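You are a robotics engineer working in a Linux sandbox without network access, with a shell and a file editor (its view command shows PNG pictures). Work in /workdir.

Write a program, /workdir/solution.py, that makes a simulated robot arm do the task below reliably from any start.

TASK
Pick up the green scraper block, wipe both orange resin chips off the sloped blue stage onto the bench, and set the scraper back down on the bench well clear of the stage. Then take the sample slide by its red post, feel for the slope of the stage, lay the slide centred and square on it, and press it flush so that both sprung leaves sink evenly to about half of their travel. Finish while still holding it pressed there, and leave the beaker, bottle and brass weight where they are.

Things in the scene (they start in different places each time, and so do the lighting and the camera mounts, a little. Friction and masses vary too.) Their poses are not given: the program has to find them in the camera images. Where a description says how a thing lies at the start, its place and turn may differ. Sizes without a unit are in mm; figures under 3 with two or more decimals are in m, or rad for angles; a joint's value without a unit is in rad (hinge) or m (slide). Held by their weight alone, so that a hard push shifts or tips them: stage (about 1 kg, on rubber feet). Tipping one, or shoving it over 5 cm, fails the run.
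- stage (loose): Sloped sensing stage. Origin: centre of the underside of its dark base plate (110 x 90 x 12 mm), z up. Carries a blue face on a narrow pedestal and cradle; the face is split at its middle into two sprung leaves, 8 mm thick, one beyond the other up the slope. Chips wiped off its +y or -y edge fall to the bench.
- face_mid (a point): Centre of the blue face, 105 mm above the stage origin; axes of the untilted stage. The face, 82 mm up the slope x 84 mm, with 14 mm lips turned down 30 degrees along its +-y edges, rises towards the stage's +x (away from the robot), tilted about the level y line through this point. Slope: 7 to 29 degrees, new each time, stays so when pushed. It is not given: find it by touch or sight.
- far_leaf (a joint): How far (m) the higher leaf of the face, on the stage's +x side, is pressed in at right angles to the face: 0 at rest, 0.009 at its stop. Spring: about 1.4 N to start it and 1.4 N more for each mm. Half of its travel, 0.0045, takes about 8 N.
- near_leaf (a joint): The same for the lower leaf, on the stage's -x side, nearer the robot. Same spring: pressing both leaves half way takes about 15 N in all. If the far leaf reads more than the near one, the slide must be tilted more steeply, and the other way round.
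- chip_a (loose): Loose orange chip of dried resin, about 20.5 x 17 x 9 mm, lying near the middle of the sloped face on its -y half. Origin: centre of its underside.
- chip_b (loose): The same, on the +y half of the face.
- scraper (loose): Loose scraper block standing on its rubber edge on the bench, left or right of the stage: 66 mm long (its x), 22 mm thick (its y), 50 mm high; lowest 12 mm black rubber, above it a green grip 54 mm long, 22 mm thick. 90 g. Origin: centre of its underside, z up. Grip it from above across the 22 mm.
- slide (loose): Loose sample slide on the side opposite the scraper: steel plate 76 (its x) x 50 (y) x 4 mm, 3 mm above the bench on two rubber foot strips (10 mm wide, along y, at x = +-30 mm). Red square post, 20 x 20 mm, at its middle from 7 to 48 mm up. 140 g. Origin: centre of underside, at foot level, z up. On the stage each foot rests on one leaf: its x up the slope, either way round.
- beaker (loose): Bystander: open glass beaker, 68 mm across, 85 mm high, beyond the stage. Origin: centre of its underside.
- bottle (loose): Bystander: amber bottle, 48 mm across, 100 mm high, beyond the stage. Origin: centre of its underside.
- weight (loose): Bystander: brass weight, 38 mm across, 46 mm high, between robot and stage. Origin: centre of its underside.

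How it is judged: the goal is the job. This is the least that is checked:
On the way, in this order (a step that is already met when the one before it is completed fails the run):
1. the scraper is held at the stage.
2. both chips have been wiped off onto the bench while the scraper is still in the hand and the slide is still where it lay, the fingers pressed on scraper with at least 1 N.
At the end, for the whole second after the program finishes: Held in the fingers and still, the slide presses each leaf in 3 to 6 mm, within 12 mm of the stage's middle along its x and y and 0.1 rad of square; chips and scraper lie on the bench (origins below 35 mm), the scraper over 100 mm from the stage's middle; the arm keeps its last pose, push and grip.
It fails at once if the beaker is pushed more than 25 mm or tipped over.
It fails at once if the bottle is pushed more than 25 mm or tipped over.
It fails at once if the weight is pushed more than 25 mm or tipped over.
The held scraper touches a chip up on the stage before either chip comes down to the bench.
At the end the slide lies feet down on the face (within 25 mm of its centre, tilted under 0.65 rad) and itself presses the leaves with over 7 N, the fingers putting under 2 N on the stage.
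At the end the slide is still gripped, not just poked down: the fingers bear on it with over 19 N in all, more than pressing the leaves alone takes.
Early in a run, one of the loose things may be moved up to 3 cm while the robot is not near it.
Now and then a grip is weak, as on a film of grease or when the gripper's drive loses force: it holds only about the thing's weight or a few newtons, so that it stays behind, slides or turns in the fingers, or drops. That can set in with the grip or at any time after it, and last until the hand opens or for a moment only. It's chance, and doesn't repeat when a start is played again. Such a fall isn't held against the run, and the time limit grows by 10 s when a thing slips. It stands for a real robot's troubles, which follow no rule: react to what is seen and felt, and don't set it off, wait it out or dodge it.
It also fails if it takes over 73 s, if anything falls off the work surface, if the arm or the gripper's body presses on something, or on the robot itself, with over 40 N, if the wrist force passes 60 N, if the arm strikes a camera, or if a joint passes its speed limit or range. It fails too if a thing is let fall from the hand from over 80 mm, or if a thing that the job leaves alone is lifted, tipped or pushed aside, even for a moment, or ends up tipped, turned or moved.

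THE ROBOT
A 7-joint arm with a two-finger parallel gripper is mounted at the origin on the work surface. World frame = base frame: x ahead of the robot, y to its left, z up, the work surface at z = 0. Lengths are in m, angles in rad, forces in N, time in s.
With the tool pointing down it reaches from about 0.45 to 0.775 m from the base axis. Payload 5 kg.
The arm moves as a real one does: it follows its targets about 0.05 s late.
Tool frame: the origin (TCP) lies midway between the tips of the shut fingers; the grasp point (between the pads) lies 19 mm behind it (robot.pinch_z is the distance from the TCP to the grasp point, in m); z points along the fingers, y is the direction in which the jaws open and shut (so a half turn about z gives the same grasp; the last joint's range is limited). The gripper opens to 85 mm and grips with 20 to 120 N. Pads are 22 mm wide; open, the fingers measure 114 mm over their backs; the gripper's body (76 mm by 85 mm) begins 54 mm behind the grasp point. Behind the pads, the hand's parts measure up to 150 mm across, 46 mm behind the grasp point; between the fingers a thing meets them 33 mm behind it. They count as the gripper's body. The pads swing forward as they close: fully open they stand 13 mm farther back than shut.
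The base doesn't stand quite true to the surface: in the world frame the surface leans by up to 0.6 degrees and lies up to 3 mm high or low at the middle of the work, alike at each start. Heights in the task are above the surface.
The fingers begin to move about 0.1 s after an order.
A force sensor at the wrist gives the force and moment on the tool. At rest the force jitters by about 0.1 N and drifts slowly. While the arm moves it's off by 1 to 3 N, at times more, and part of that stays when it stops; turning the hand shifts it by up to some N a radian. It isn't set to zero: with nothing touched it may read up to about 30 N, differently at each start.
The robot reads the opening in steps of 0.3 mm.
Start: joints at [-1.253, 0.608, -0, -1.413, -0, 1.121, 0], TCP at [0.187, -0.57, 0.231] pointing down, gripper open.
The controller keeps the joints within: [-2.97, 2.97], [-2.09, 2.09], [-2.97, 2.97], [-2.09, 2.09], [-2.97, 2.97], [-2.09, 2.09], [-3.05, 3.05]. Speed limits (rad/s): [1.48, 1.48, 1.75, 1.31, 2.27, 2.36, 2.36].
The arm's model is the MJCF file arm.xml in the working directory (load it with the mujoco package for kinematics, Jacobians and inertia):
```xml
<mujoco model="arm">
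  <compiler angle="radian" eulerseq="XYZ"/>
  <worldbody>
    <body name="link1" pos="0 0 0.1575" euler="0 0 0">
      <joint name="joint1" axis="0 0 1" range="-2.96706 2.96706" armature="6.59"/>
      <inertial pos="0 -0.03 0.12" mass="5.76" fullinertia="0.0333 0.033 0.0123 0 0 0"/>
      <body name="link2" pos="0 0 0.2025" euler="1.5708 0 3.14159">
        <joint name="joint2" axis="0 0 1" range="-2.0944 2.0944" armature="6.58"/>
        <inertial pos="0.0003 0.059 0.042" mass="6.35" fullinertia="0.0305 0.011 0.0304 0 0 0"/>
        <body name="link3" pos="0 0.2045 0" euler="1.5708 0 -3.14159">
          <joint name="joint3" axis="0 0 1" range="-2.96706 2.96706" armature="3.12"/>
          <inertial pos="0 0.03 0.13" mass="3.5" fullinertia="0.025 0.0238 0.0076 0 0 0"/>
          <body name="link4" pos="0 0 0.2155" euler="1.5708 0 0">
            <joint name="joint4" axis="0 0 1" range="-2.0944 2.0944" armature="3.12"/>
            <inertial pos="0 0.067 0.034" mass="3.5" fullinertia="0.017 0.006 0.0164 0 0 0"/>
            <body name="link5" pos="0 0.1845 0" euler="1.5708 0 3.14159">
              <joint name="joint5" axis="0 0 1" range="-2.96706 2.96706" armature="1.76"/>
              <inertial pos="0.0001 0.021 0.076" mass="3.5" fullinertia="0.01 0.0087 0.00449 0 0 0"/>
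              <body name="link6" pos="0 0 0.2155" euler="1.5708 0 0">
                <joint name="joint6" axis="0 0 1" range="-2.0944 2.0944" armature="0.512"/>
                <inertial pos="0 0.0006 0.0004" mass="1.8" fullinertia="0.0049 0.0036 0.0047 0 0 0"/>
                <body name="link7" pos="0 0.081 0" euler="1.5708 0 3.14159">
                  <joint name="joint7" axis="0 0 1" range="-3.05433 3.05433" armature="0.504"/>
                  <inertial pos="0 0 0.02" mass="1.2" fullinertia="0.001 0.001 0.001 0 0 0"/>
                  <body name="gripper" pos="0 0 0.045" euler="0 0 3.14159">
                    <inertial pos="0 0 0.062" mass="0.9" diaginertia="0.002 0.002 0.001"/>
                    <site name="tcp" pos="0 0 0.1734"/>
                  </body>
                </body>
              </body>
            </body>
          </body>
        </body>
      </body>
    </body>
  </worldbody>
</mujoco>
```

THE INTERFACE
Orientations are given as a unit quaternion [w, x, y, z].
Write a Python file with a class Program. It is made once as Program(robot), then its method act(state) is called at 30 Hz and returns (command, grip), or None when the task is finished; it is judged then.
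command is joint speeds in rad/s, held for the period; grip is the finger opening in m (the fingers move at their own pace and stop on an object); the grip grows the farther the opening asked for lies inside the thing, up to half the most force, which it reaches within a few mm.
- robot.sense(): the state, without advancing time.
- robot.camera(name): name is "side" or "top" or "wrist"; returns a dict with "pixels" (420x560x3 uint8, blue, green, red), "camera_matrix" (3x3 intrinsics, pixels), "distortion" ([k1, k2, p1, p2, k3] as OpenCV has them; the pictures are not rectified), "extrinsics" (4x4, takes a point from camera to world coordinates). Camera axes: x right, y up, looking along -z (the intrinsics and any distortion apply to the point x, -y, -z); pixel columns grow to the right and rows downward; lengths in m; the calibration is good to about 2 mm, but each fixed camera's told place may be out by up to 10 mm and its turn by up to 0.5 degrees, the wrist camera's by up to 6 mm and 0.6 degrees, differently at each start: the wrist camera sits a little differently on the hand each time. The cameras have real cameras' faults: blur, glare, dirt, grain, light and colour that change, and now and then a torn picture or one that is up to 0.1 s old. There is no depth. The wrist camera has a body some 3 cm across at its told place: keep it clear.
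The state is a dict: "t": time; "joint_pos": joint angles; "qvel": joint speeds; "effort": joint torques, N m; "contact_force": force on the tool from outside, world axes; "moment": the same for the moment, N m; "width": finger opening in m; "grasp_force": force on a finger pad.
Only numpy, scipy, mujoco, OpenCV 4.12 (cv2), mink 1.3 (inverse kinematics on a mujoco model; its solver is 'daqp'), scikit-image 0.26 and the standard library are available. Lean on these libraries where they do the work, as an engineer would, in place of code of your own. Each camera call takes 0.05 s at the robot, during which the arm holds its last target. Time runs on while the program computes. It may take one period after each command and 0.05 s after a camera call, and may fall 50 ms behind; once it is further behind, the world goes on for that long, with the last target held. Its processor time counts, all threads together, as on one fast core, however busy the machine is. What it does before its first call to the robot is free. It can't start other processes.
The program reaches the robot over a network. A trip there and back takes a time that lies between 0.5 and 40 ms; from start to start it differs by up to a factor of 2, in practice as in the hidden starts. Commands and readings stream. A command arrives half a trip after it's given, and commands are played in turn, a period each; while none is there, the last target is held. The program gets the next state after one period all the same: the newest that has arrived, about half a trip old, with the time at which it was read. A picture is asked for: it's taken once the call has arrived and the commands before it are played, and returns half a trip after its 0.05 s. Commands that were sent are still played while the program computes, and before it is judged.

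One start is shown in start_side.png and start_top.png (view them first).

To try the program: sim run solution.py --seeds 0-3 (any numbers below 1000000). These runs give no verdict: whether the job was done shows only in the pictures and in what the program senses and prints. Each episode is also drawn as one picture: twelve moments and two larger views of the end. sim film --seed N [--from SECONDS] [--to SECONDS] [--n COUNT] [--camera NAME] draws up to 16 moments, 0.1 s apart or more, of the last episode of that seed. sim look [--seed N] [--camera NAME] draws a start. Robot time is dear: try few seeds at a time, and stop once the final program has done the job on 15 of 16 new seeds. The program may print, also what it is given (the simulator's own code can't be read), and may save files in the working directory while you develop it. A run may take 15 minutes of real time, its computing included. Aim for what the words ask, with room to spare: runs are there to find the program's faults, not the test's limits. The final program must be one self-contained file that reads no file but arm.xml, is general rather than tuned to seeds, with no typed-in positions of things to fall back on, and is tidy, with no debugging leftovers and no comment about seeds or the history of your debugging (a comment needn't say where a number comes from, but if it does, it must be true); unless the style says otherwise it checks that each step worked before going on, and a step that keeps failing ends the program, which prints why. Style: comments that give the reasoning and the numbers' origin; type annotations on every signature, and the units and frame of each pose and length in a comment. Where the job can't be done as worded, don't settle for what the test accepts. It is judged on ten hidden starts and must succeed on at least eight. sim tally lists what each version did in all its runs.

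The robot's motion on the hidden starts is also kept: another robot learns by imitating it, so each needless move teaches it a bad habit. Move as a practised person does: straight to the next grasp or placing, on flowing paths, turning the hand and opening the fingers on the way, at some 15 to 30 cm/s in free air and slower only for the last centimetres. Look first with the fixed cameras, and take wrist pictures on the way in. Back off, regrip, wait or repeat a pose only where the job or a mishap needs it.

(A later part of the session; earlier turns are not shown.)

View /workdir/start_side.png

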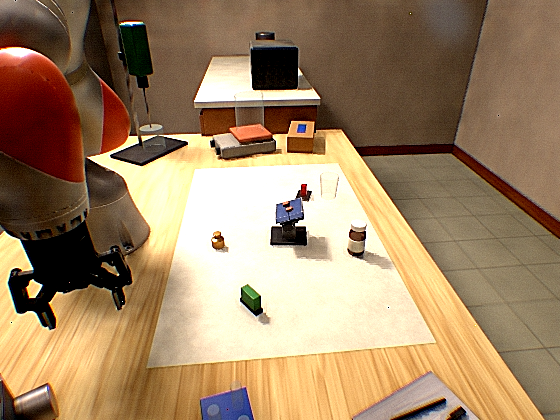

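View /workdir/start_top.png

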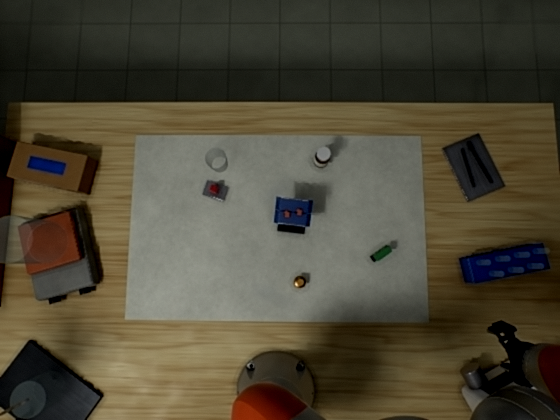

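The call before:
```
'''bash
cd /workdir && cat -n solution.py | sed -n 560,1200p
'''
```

```text
   560	    """How far (about m) a world pose of the hand lies outside the arm's easy range, elbow up."""
   561	    hand = pose_frame(pose)
   562	    wrist = apply(hand, [0, 0, WRIST_BEHIND_TCP]) - [0, 0, SHOULDER_HEIGHT]
   563	    span = np.linalg.norm(wrist)
   564	    cosine = (span ** 2 + FOREARM ** 2 - UPPER_ARM ** 2) / (2 * span * FOREARM)
   565	    dip = np.arccos(min(cosine, 1)) - np.arcsin(wrist[2] / span)
   566	    forearm = frame(0, 0, 0, azimuth(wrist), -np.pi / 2 - dip)[:3, :3]
   567	    turn = forearm.T @ hand[:3, :3] * [-1, 1, -1]  # its z-y-z angles are joints 5, 6 and 7
   568	    joint5, joint6 = np.arctan2(turn[1, 2], turn[0, 2]), np.arccos(np.clip(turn[2, 2], -1, 1))
   569	    joint7 = np.arctan2(turn[2, 1], -turn[2, 0])
   570	    # The elbow's limit is at a span of 0.412 m and its full stretch at 0.82 m. With joint 6 near
   571	    # zero the wrist is singular, and joints 5 and 7 would whirl.
   572	    angles = [0.33 - joint6, joint6 - 1.95, abs(joint5) - 1.7, abs(joint7) - 2.6]
   573	    return max(0.428 - span, span - 0.80, 0) + 0.1 * np.maximum(angles, 0).sum()
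   574	
   575	
   576	def clearance(pose: Array, opening: float, obstacles: Array) -> float:
   577	    """Gap (m) from the hand behind its fingers, at a world pose and opening (m), to the bench and
   578	    to upright cylinders, given as rows of x, y, radius, height (m, world frame)."""
   579	    knuckle = opening / 2 + 0.018
   580	    # Balls x, y, z, radius (m, hand frame) round the camera, the links, the gripper's body and the wrist.
   581	    balls = np.array([[0.082, -0.013, 0.144, 0.025], [0, knuckle, 0.062, 0.015], [0, -knuckle, 0.062, 0.015],
   582	                      [0, 0.05, 0.1, 0.02], [0, -0.05, 0.1, 0.02], [0.022, 0, 0.088, 0.02], [-0.022, 0, 0.088, 0.02],
   583	                      [0, 0, 0.13, 0.045], [0, 0, 0.2, 0.055], [0, 0, 0.29, 0.08]])
   584	    centres = apply(pose_frame(pose), balls[:, :3])[:, None]
   585	    aside = np.linalg.norm(centres[..., :2] - obstacles[:, :2], axis=-1) - obstacles[:, 2]
   586	    above = centres[..., 2] - obstacles[:, 3]
   587	    gaps = np.minimum(np.hypot(np.maximum(aside, 0), np.maximum(above, 0)), centres[..., 2])
   588	    return float(np.min(gaps - balls[:, 3:]))
   589	
   590	
   591	# ------------------------------------------------------------------------------------------------
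   592	# The job
   593	# ------------------------------------------------------------------------------------------------
   594	
   595	# Heights of the TCP (m, world frame).
   596	CARRY_HEIGHT = 0.17  # a held thing clears the stage by some 20 mm
   597	LOOK_HEIGHT = 0.13  # above everything on the bench, so a wrong rough place does no harm
   598	
   599	# Gripping.
   600	GRIP_HEIGHT = 0.036  # m, grasp point above the thing's origin: the fingertips stay over its foot
   601	JAW_ROOM, SQUEEZE = 0.018, 0.010  # m beyond and inside the thickness; a narrow hand misses bystanders
   602	FIRM_GRIP = 45.0  # N on a pad; a sound grip gives about 60
   603	SLIP_SEEN = np.array([0.0025, 0.0025, 0.05])  # change of a grasp that is worth following
   604	SLIP_TOO_FAR = np.array([0.008, 0.008, 0.12])  # change of a grasp that calls for a fresh one
   605	MISHAPS_ALLOWED = 5  # per thing
   606	
   607	# Wiping (m; face frame).
   608	WIPE_GAPS = (0.0025, 0.0015, 0.0005)  # rubber over the face, pass by pass: dragging it could tip the stage
   609	CHIP_SPREAD = 0.033  # the chips start within this of the middle, along y
   610	WELL_CLEAR = 0.15  # level distance from the stage's middle at which the scraper may stay
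   611	
   612	# Pressing. The task gives 1.4 N + 1.4 N/mm a leaf, so both at 4.5 mm take 15.4 N.
   613	PRESS_FORCE, LEAF_STIFFNESS = 15.4, 2800.0  # N and N/m, both leaves together
   614	FOOT_SPAN = 0.060  # m between the slide's feet
   615	LEVEL_MOMENT = 0.12  # N m that is not acted on: 0.5 N of error in the force, over the sensor's 0.24 m lever
   616	EVEN_STEP = 0.0009  # m between the leaves that is left alone; about twice the camera's scatter
   617	
   618	
   619	class Program:
   620	    """The job as one generator, which act() advances by a period at a time."""
   621	
   622	    def __init__(self, robot: Any) -> None:
   623	        self.robot = robot
   624	        model = mujoco.MjModel.from_xml_path("arm.xml")
   625	        self.arm = mink.Configuration(model)
   626	        self.reach_task = mink.FrameTask("tcp", "site", position_cost=1.0, orientation_cost=0.3, lm_damping=1e-2)
   627	        self.elbow_task = mink.PostureTask(model, cost=[0, 0, 0.02, 0, 0, 0, 0])  # keeps the elbow up
   628	        self.elbow_task.set_target(np.zeros(7))
   629	        self.limits = [mink.ConfigurationLimit(model, min_distance_from_limits=0.02)]
   630	
   631	        self.state = robot.sense()
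   632	        self.wrenches: deque[Array] = deque(maxlen=20)  # latest force (N) and moment (N m), world axes
   633	        self.joints = np.array(self.state["joint_pos"])  # commanded, rad
   634	        hand = self.hand_frame(self.joints)
   635	        self.pose = np.r_[hand[:3, 3], np.arctan2(hand[1, 0], hand[0, 0]), np.arcsin(hand[2, 0])]  # commanded
   636	        self.velocity = np.zeros(5)  # of self.pose, per s
   637	        self.opening = 0.085  # commanded, m
   638	        self.opening_aloft: Optional[float] = None  # m; to be taken up once the fingers are above the things
   639	
   640	        self.told_mount = np.eye(4)  # wrist camera in the hand frame, as told
   641	        self.mount_error = np.eye(4)  # true wrist camera in the told one's frame
   642	        self.face = np.zeros(5)  # world place of the face
   643	        self.face_fits: list[Array] = []  # close sightings of the face where it now stands
   644	        self.bystanders = np.zeros((0, 4))
   645	        self.resting: dict[str, tuple[Thing, Array]] = {}  # how and where (world) a thing lies, if known
   646	        self.homes: dict[str, Array] = {}  # free world place for a thing: where it first stood
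   647	        self.wiped = False
   648	
   649	        self.held: Optional[Thing] = None
   650	        self.grasp = np.zeros(3)  # as it is now
   651	        self.first_grasp = np.zeros(3)  # as it was planned
   652	        self.weak_for = 0.0  # s for which the pads have borne too lightly
   653	        self.steps = self.job()
   654	
   655	    def act(self, state: dict[str, Any]) -> Optional[tuple[Array, float]]:
   656	        """Joint speeds (rad/s) and finger opening (m) for the next period, or None at the end."""
   657	        self.state = state
   658	        self.wrenches.append(np.r_[state["contact_force"], state["moment"]])
   659	        try:
   660	            return next(self.steps, None)
   661	        except Failure as reason:
   662	            self.say(f"giving up: {reason}")
   663	            return None
   664	
   665	    def say(self, message: str) -> None:
   666	        """Print a message with the time."""
   667	        print(f"{self.state['t']:5.1f} s: {message}")
   668	
   669	    # ---- Moving and feeling --------------------------------------------------------------------
   670	
   671	    def hand_frame(self, joints: Array) -> Array:
   672	        """4x4 hand frame in the world frame at these joint angles (rad)."""
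   673	        self.arm.update(joints)
   674	        return self.arm.get_transform_frame_to_world("tcp", "site").as_matrix() @ FLIP
   675	
   676	    def wrench(self, count: int) -> Array:
   677	        """Mean of the last `count` readings: force (N) and moment (N m), world axes, not zeroed."""
   678	        return np.mean(list(self.wrenches)[-count:], axis=0)
   679	
   680	    def free_wrench(self) -> Array:
   681	        """The sensor's zero (N, N m; world axes): its readings from before any touch just begun."""
   682	        return np.median(list(self.wrenches)[-16:-4], axis=0)
   683	
   684	    def step(self, pose: Array) -> Steps:
   685	        """Go to a nearby world pose in one period; return the share of the way that the joints allow."""
   686	        self.arm.update(self.joints)
   687	        self.reach_task.set_target(mink.SE3.from_matrix(pose_frame(pose) @ FLIP))
   688	        for _ in range(2):
   689	            move = mink.solve_ik(self.arm, [self.reach_task, self.elbow_task], 1.0, "daqp",
   690	                                 damping=1e-6, limits=self.limits)
   691	            self.arm.integrate_inplace(move, 1.0)
   692	        if np.linalg.norm(self.reach_task.compute_error(self.arm)[:3]) > 0.01:
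   693	            self.velocity = np.zeros(5)
   694	            raise Mishap("the way leads out of the arm's reach")
   695	        speeds = (self.arm.q - self.joints) / PERIOD
   696	        share = 1 / max(1.0, np.max(np.abs(speeds) / JOINT_SPEEDS))
   697	        self.joints = self.joints + share * speeds * PERIOD
   698	        self.velocity = share * (pose - self.pose) / PERIOD
   699	        self.pose = self.pose + self.velocity * PERIOD
   700	        if self.opening_aloft and self.pose[2] > LOOK_HEIGHT / 2:
   701	            self.opening, self.opening_aloft = self.opening_aloft, None
   702	        yield share * speeds, self.opening
   703	        if self.held:
   704	            self.weak_for = self.weak_for + PERIOD if self.state["grasp_force"] < FIRM_GRIP else 0.0
   705	            if self.state["width"] < self.held.thickness - SQUEEZE / 2:
   706	                name, self.held = self.held.name, None
   707	                raise Mishap(f"the {name} has slipped out of the fingers")
   708	        return share
   709	
   710	    def speed(self) -> float:
   711	        """Commanded speed (m/s), measured with POSE_SCALE."""
   712	        return float(np.linalg.norm(self.velocity * POSE_SCALE))
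   713	
   714	    def brake(self) -> Steps:
   715	        """Come to rest along the present direction."""
   716	        loss = 2 * ACCELERATION * PERIOD
   717	        while self.speed() > loss:
   718	            yield from self.step(self.pose + self.velocity * PERIOD * (1 - loss / self.speed()))
   719	        self.velocity = np.zeros(5)
   720	
   721	    def wait(self, until: Callable[[], bool], seconds: float) -> Steps:
   722	        """Keep still until something holds, for `seconds` at most; return whether it does."""
   723	        for _ in range(round(seconds / PERIOD)):
   724	            yield from self.step(self.pose)
   725	            if until():
   726	                return True
   727	        return False
   728	
   729	    def glide(self, poses: Sequence[Array], speed: float = CRUISE, end_speed: float = 0.0,
   730	              fillet: float = 0.11, until: Callable[[], bool] = lambda: False) -> Steps:
   731	        """Flow past world poses to the last one (m/s, m); return whether `until` cut that short."""
   732	        points = np.array([self.pose, *poses])
   733	        points[1:, 3] = [azimuth(pose) + twist(pose) for pose in poses]  # the turn that joint 7 can make
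   734	        times, path = plan_path(points, fillet, speed, self.speed(), end_speed)
   735	        clock = 0.0
   736	        while clock < times[-1] - (PERIOD if end_speed else 0):
   737	            share = yield from self.step(np.array([np.interp(clock + PERIOD, times, part) for part in path.T]))
   738	            clock += share * PERIOD
   739	            if until():
   740	                return True
   741	        return False
   742	
   743	    def route(self, goal: Array, height: float) -> list[Array]:
   744	        """World poses that lead up to `height` (m, world), across and down to the pose `goal`.
   745	
   746	        The way across bows outwards if it would pass too near the arm's base.
   747	        """
   748	        if apart(self.pose, goal) < 0.02 and abs(twist(self.pose) - twist(goal)) < 0.2:
   749	            return [at_height(goal, max(goal[2], (goal[2] + self.pose[2]) / 2)), goal]
   750	        start = at_height(self.pose, height) if self.pose[2] < height - 0.015 else self.pose
   751	        over = at_height(goal, max(height, goal[2], min(self.pose[2], CARRY_HEIGHT)))
   752	        over[3] = azimuth(over) + twist(over)
   753	        leg = np.linspace(start, over, 21)
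   754	        radii = np.hypot(leg[:, 0], leg[:, 1])
   755	        if radii.min() > min(radii[0], radii[-1], INNER_REACH) - 0.01:
   756	            return [start, over, goal]
   757	        via = leg[radii.argmin()]
   758	        via[:2] *= INNER_REACH / radii.min()
   759	        return [start, via, over, goal]
   760	
   761	    # ---- Looking -------------------------------------------------------------------------------
   762	
   763	    def survey(self) -> None:
   764	        """Find everything roughly from above, or from the side where glare hides it from above."""
   765	        views = [View(self.robot.camera(name)) for name in ("top", "side")]
   766	        taken: list[tuple[Array, float]] = []
   767	
   768	        def find(name: str, colour: int, height: float, size: float) -> tuple[View, Array]:
   769	            # Height (world) and size of the coloured part in m; returns its middle in the world frame.
   770	            for view in views:
   771	                grid = level_grid(WORK_CENTRE, WORK_HALF, height, COARSE_CELL)
   772	                spot, strength = colour_peak(view, colour, grid, size, taken)
   773	                if strength > FAINT_TINT:
   774	                    return view, spot
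   775	            raise Failure(f"neither fixed camera shows the {name}")
   776	
   777	        self.face = rough_faces(*find("stage", BLUE, FACE_HEIGHT, 0.03))[1]
   778	        taken.append((self.face, 0.09))
   779	        for thing in (SCRAPER, SLIDE):
   780	            view, spot = find(thing.name, thing.colour, 0.035, 0.008)
   781	            self.resting[thing.name] = thing, guess_place(view, thing, spot, 0.0, 0.0)
   782	            taken.append((spot, 0.085))
   783	        # Both tall bystanders stand beyond the stage, so the bench nearer the arm is left out.
   784	        self.bystanders = find_bystanders(views[0], [*taken, (np.zeros(2), self.face[0])])
   785	
   786	    def calibrate_wrist_camera(self) -> None:
   787	        """Find how the wrist camera really sits from where it sees the open fingers, arm at rest."""
   788	        shifts = product(range(-6, 7, 2), range(-8, 9, 2), (-4, 0, 4))  # mm, camera frame
   789	        guesses = [np.r_[shift, 0, 0, 0] * 1e-3 for shift in shifts]
   790	        for _ in range(3):
   791	            shot = self.robot.camera("wrist")
   792	            view, told = View(shot), shot["extrinsics"]
   793	            self.told_mount = np.linalg.inv(self.hand_frame(self.state["joint_pos"])) @ told
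   794	            model = Model(lambda eye: FINGER_EDGES,
   795	                          lambda error: told @ np.linalg.inv(self.told_mount @ small_motion(error)))
   796	            error, support = model.fit(view, model.best_guess(view, guesses), np.zeros(6),
< truncated lines 238-420 >
...) -> Steps:
   980	        """Close the fingers firmly on a thing that stands between them with the planned grasp."""
   981	        for _ in range(3):
   982	            self.opening = thing.thickness - SQUEEZE
   983	            firm = yield from self.wait(lambda: self.state["grasp_force"] > FIRM_GRIP, 0.7)
   984	            fits = abs(self.state["width"] - thing.thickness) < 0.004
   985	            if firm and fits:
   986	                break
   987	            yield from self.let_go(thing)
   988	            if not fits:
   989	                raise Mishap(f"the fingers did not close on the {thing.name}")
   990	            self.say(f"the grip on the {thing.name} is weak; closing again")
   991	        else:
   992	            raise Failure(f"the fingers get no firm hold of the {thing.name}")
   993	        self.held, self.weak_for = thing, 0.0
   994	        self.grasp = self.first_grasp = grasp
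   995	
   996	    def let_go(self, thing: Thing) -> Steps:
   997	        """Open the fingers and see that they are free of the thing."""
   998	        self.held, self.opening = None, thing.thickness + JAW_ROOM
   999	        if not (yield from self.wait(lambda: self.state["width"] > thing.thickness + JAW_ROOM / 2, 1.5)):
  1000	            raise Failure("the fingers do not open")
  1001	
  1002	    def grip_is_weak(self) -> bool:
  1003	        """Whether the pads have lost their force for longer than a jolt takes."""
  1004	        return self.weak_for > 0.11
  1005	
  1006	    def put_down(self) -> Steps:
  1007	        """Stand the held thing on its home spot, with as little turning of the hand as is safe."""
  1008	        thing = self.held
  1009	        _, place = self.choose_standing(thing, self.grasp)
  1010	        above = hand_for(at_height(place, 0.035), self.grasp)
  1011	        barely_left = apart(self.pose, above) < 0.06 and not thing.toppled
  1012	        if self.pose[2] > above[2] or not barely_left:
  1013	            yield from self.glide(self.route(above, above[2] if barely_left else CARRY_HEIGHT), end_speed=LOOK_SPEED)
  1014	        # Against the bench the force rises by some 150 N a mm, too fast for the lagging arm to stop
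  1015	        # on. So see how the thing now sits in the fingers, and let go of it just above the bench.
  1016	        seen, support = self.see_grasp(self.wrist_view())
  1017	        if support > GOOD_FIT:
  1018	            self.grasp = seen
  1019	        gap = 0.002 if support > GOOD_FIT and not (thing.toppled or self.has_slipped_far()) else 0.005
  1020	        yield from self.glide([hand_for(at_height(place, gap + 0.002), self.grasp)], speed=0.15, end_speed=0.01)
  1021	        if (yield from self.glide([hand_for(at_height(place, gap), self.grasp)], speed=0.01,
  1022	                                  until=lambda: self.wrench(1)[2] - self.free_wrench()[2] > 6)):
  1023	            yield from self.step(at_height(self.pose, self.pose[2] + 0.001))
  1024	        yield from self.let_go(thing)
  1025	        # The fingers hide much of it from here, so less support will do.
  1026	        if Model(thing.edges).fit(self.wrist_view(), place, place, [0.003, 0.003, 0.001, 0.05, 0.02])[1] < 0.4:
  1027	            raise Mishap(f"the {thing.name} is not seen standing where it was put")
  1028	        if thing.toppled:
  1029	            thing, place[3] = thing.crosswise(), place[3] + np.pi / 2
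  1030	        self.resting[thing.name] = thing, place
  1031	
  1032	    def clear_spot(self, home: Array, litter: Array) -> Array:
  1033	        """The world place nearest `home` that is well clear of the stage, the bystanders and the
  1034	        points `litter` (m, world frame)."""
  1035	        def cost(spot: Array) -> float:
  1036	            lacks = [WELL_CLEAR + 0.01 - apart(spot, self.face),
  1037	                     0.045 - np.linalg.norm(litter - spot[:2], axis=1).min(initial=1.0),  # the scraper reaches 35 mm
  1038	                     0.08 - np.linalg.norm(self.bystanders[:, :2] - spot[:2], axis=1).min(),
  1039	                     strain(np.r_[spot[:2], 0.02, azimuth(spot), 0])]
  1040	            return apart(spot, home) + 5 * np.maximum(lacks, 0).sum()
  1041	
  1042	        return min((home + [x, y, 0, 0, 0] for x, y in product(np.linspace(-0.045, 0.045, 7), repeat=2)), key=cost)
  1043	
  1044	    # ---- At the stage --------------------------------------------------------------------------
  1045	
  1046	    def over_face(self, x: float, y: float, z: float) -> Array:
  1047	        """World pose of the hand with the held thing square to the face, at x, y, z (m, face frame)."""
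  1048	        return hand_for(on_face(self.face, x, y, z), self.grasp)
  1049	
  1050	    def side_of(self, place: Array) -> float:
  1051	        """+1 if a world place lies on the face's +y side, else -1."""
  1052	        return 1.0 if apply(np.linalg.inv(pose_frame(self.face)), place[:3])[1] > 0 else -1.0
  1053	
  1054	    def lookout(self, side: float) -> Array:
  1055	        """World pose of the hand on a side of the face from which the camera sees all of it past the
  1056	        held thing. The camera sits towards the hand's -y, so the pose is 6 mm off that way too."""
  1057	        return self.over_face(0, side * (0.07 + self.held.foot[1, 1]) - 0.006, 0.06)
  1058	
  1059	    def bring_to_stage(self) -> Steps:
  1060	        """Carry the held thing to the lookout on its own side of the stage."""
  1061	        look, home = self.lookout(self.side_of(self.pose)), self.homes[self.held.name]
  1062	
  1063	        def better_go_back() -> bool:
  1064	            # The slide can be gripped afresh on the stage too, if that is nearer.
  1065	            nearly_there = self.held.name == SLIDE.name and apart(self.pose, look) < apart(self.pose, home)
  1066	            return self.grip_is_weak() and not nearly_there
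  1067	
  1068	        if (yield from self.glide(self.route(look, look[2]), end_speed=LOOK_SPEED, until=better_go_back)):
  1069	            raise Mishap(f"the grip on the {self.held.name} has gone weak")
  1070	
  1071	    def has_slipped_far(self) -> bool:
  1072	        """Whether the held thing has moved in the fingers enough to call for a fresh grip."""
  1073	        return bool(np.any(np.abs(self.grasp - self.first_grasp) > SLIP_TOO_FAR))
  1074	
  1075	    def wipe(self) -> Steps:
  1076	        """Sweep the chips off sideways, and see that the face is bare."""
  1077	        # Sweeping towards the scraper's spot leads on into putting it back, unless the chips,
  1078	        # which come to rest about 0.12 m from the stage's middle, could land on that spot.
  1079	        home = self.homes[SCRAPER.name]
  1080	        side = self.side_of(home)
  1081	        if apart(home, on_face(self.face, 0, side * 0.12, 0)) < 0.09:
  1082	            side = -side
  1083	        yield from self.bring_to_stage()
  1084	        view = yield from self.measure_face()
  1085	        chips = chips_on_face(view, self.face)
  1086	        for gap in WIPE_GAPS:
  1087	            if self.has_slipped_far():
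  1088	                raise Mishap("the scraper no longer sits well in the fingers")
  1089	            yield from self.sweep(side, chips, gap)
  1090	            yield from self.glide([self.over_face(0, side * 0.07, gap), self.lookout(side)],
  1091	                                  speed=0.2, end_speed=LOOK_SPEED)
  1092	            view, face = yield from self.sight_face()
  1093	            chips = chips_on_face(view, face)
  1094	            if not len(chips):
  1095	                self.wiped = True
  1096	                self.homes[SCRAPER.name] = self.clear_spot(home, litter_about(view, home))
  1097	                self.say("the face is bare")
  1098	                return
  1099	            self.say("a chip is still on the face")
  1100	        raise Failure("a chip will not come off the face")
  1101	
  1102	    def sweep(self, side: float, chips: Array, gap: float) -> Steps:
  1103	        """One stroke towards the face's `side`, `gap` (m) above it, past the points `chips` (face frame)."""
  1104	        x = np.clip((chips[:, 0].min() + chips[:, 0].max()) / 2, -0.02, 0.02) if len(chips) else 0.0
  1105	        start = -side * (np.max(-side * chips[:, 1], initial=CHIP_SPREAD) + SCRAPER.thickness / 2 + 0.008)
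  1106	        yield from self.glide([self.over_face(x, start, 0.05), self.over_face(x, start, 0.015)],
  1107	                              end_speed=0.1, fillet=0.05)
  1108	        normal, zero = pose_frame(self.face)[:3, 2], self.free_wrench()
  1109	        path = [self.over_face(x, start, gap), self.over_face(x, side * LIP_Y, gap)]
  1110	        # A force beyond the moving sensor's error means that the rubber rubs: go on a little higher.
  1111	        for lift in (0.002, 0.004, 0.006):
  1112	            if not (yield from self.glide(path, speed=0.1, end_speed=0.1, fillet=0.008,
  1113	                                          until=lambda: (self.wrench(3) - zero)[:3] @ normal > 5)):
  1114	                return
  1115	            self.velocity = np.zeros(5)
  1116	            self.say("the scraper rubs on the face; lifting it a little")
  1117	            yield from self.glide([self.pose + np.r_[0.003 * normal, 0, 0]], speed=0.05)
  1118	            yield from self.wait(lambda: False, SETTLE)
  1119	            path = [self.over_face(x, side * LIP_Y, gap + lift)]
  1120	        raise Mishap("the scraper keeps catching on the face")
  1121	
  1122	    def mount_slide(self) -> Steps:
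  1123	        """Lay the held slide on the face and press it; if it slips, grip it afresh as it lies there."""
  1124	        if apart(self.pose, self.face) > LIP_Y:
  1125	            yield from self.bring_to_stage()
  1126	            yield from self.measure_face()
  1127	        for _ in range(MISHAPS_ALLOWED):
  1128	            if strain(self.over_face(0, 0, 0)) > 0.015 and self.has_slipped_far():
  1129	                raise Mishap("the slide has turned too far in the fingers to be laid on the face")
  1130	            lead_in = [self.over_face(0, 0, 0.04)] if apart(self.pose, self.face) > LIP_Y else []
  1131	            yield from self.glide([*lead_in, self.over_face(0, 0, 0.009)], speed=0.2, end_speed=0.015)
  1132	            if (yield from self.press(0.009)):
  1133	                return
  1134	            self.say("the slide does not sit firmly in the fingers; gripping it afresh on the face")
  1135	            yield from self.let_go(SLIDE)
  1136	            self.grasp = self.first_grasp
  1137	            yield from self.glide([self.over_face(0, 0, 0)], speed=0.05)
  1138	            yield from self.grip(SLIDE, self.first_grasp)
  1139	            yield from self.glide([self.pose + np.r_[0.009 * pose_frame(self.face)[:3, 2], 0, 0]], speed=0.03)
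  1140	            seen, support = self.see_grasp(self.wrist_view())
  1141	            if support > GOOD_FIT:  # it lay flush, so only its place along the slope is in doubt
  1142	                self.grasp = np.r_[seen[0], self.grasp[1:]]
  1143	        raise Failure("the slide keeps slipping under the press")
  1144	
  1145	    def press(self, gap: float) -> Steps:
  1146	        """From `gap` (m) above the face, feel for it and press evenly; return whether that worked.
  1147	
  1148	        The force along the face's normal drives the depth. The moment about the middle of the
  1149	        slide's feet is the difference between the leaves' forces, and drives the tilt as the slide
  1150	        goes down. What is left is too little to feel, but shows as a step between the leaves.
  1151	        """
  1152	        axes = pose_frame(self.face)[:3, :3]
  1153	        zero, touching, calm = self.free_wrench(), False, 0.0
  1154	        tilt, aim = 0.0, None  # rad, steeper than the face looked: as it is, and as the step asks for
  1155	        for tick in range(round(7 / PERIOD)):
  1156	            hand = self.hand_frame(self.state["joint_pos"])
  1157	            lever = (hand @ grasp_frame(self.grasp))[:3, 3] - apply(hand, [0, 0, SENSOR_BEHIND_TCP])
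  1158	            felt = self.wrench(2 + round(calm / PERIOD)) - zero
  1159	            force = felt[:3] @ axes[:, 2]
  1160	            moment = (felt[3:] - np.cross(lever, felt[:3])) @ axes[:, 1]  # positive when too steep
  1161	            if not touching:
  1162	                touching = tick > 5 and force > 3.0
  1163	                zero = zero if touching else self.free_wrench()  # taken at the press's own slow pace
  1164	            if gap < 0 and (self.grip_is_weak() or self.has_slipped_far()):
  1165	                return False
  1166	            # Travel that the springs do not account for: either the post is sliding through the
  1167	            # fingers, or the face lies lower than it looked. The camera tells which.
  1168	            if gap < -0.004 - max(force, 0) / LEAF_STIFFNESS:
  1169	                seen, support = self.see_grasp(self.wrist_view())
  1170	                if support < GOOD_FIT or seen[1] - self.grasp[1] > 0.0015:
  1171	                    return False
  1172	                self.face, gap = on_face(self.face, 0, 0, -0.003), gap + 0.003
  1173	
  1174	            if aim is None:
  1175	                excess = touching * (moment - np.clip(moment, -LEVEL_MOMENT, LEVEL_MOMENT))
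  1176	                tilt_error = -excess / (LEAF_STIFFNESS * (FOOT_SPAN / 2) ** 2)
  1177	            else:
  1178	                tilt_error = aim - tilt
  1179	            settled = abs(force - PRESS_FORCE) < 0.6 and abs(tilt_error) < 0.008 and not self.weak_for
  1180	            calm = calm + PERIOD if settled else 0.0
  1181	            if calm > 0.3:
  1182	                step = leaf_step(self.wrist_view(), self.face)
  1183	                if step is None or abs(step) < EVEN_STEP:
  1184	                    evenness = "even by touch alone" if step is None else f"{1e3 * abs(step):.1f} mm apart"
  1185	                    self.say(f"the slide is pressed with {force:.1f} N, the leaves {evenness}")
  1186	                    return True
  1187	                aim, calm = tilt + step / FOOT_SPAN, 0.0
  1188	            # Both loops close in 0.3 s, which the arm's and the network's lag of 0.1 s allow.
  1189	            gap -= np.clip((PRESS_FORCE - force) / LEAF_STIFFNESS / 0.3, -0.015, 0.015) * PERIOD
  1190	            tilt += np.clip(tilt_error / 0.3, -0.15, 0.15) * PERIOD
  1191	            yield from self.step(hand_for(on_face(self.face, 0, 0, gap) + [0, 0, 0, 0, tilt], self.grasp))
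  1192	        return False
  1193	
  1194	    # ---- The whole -----------------------------------------------------------------------------
  1195	
  1196	    def scraper_is_done(self) -> bool:
  1197	        """Whether the face is bare and the scraper lies on the bench, well clear of the stage."""
  1198	        lying = self.resting.get(SCRAPER.name)
  1199	        return self.wiped and lying is not None and apart(lying[1], self.face) >= WELL_CLEAR
  1200
```

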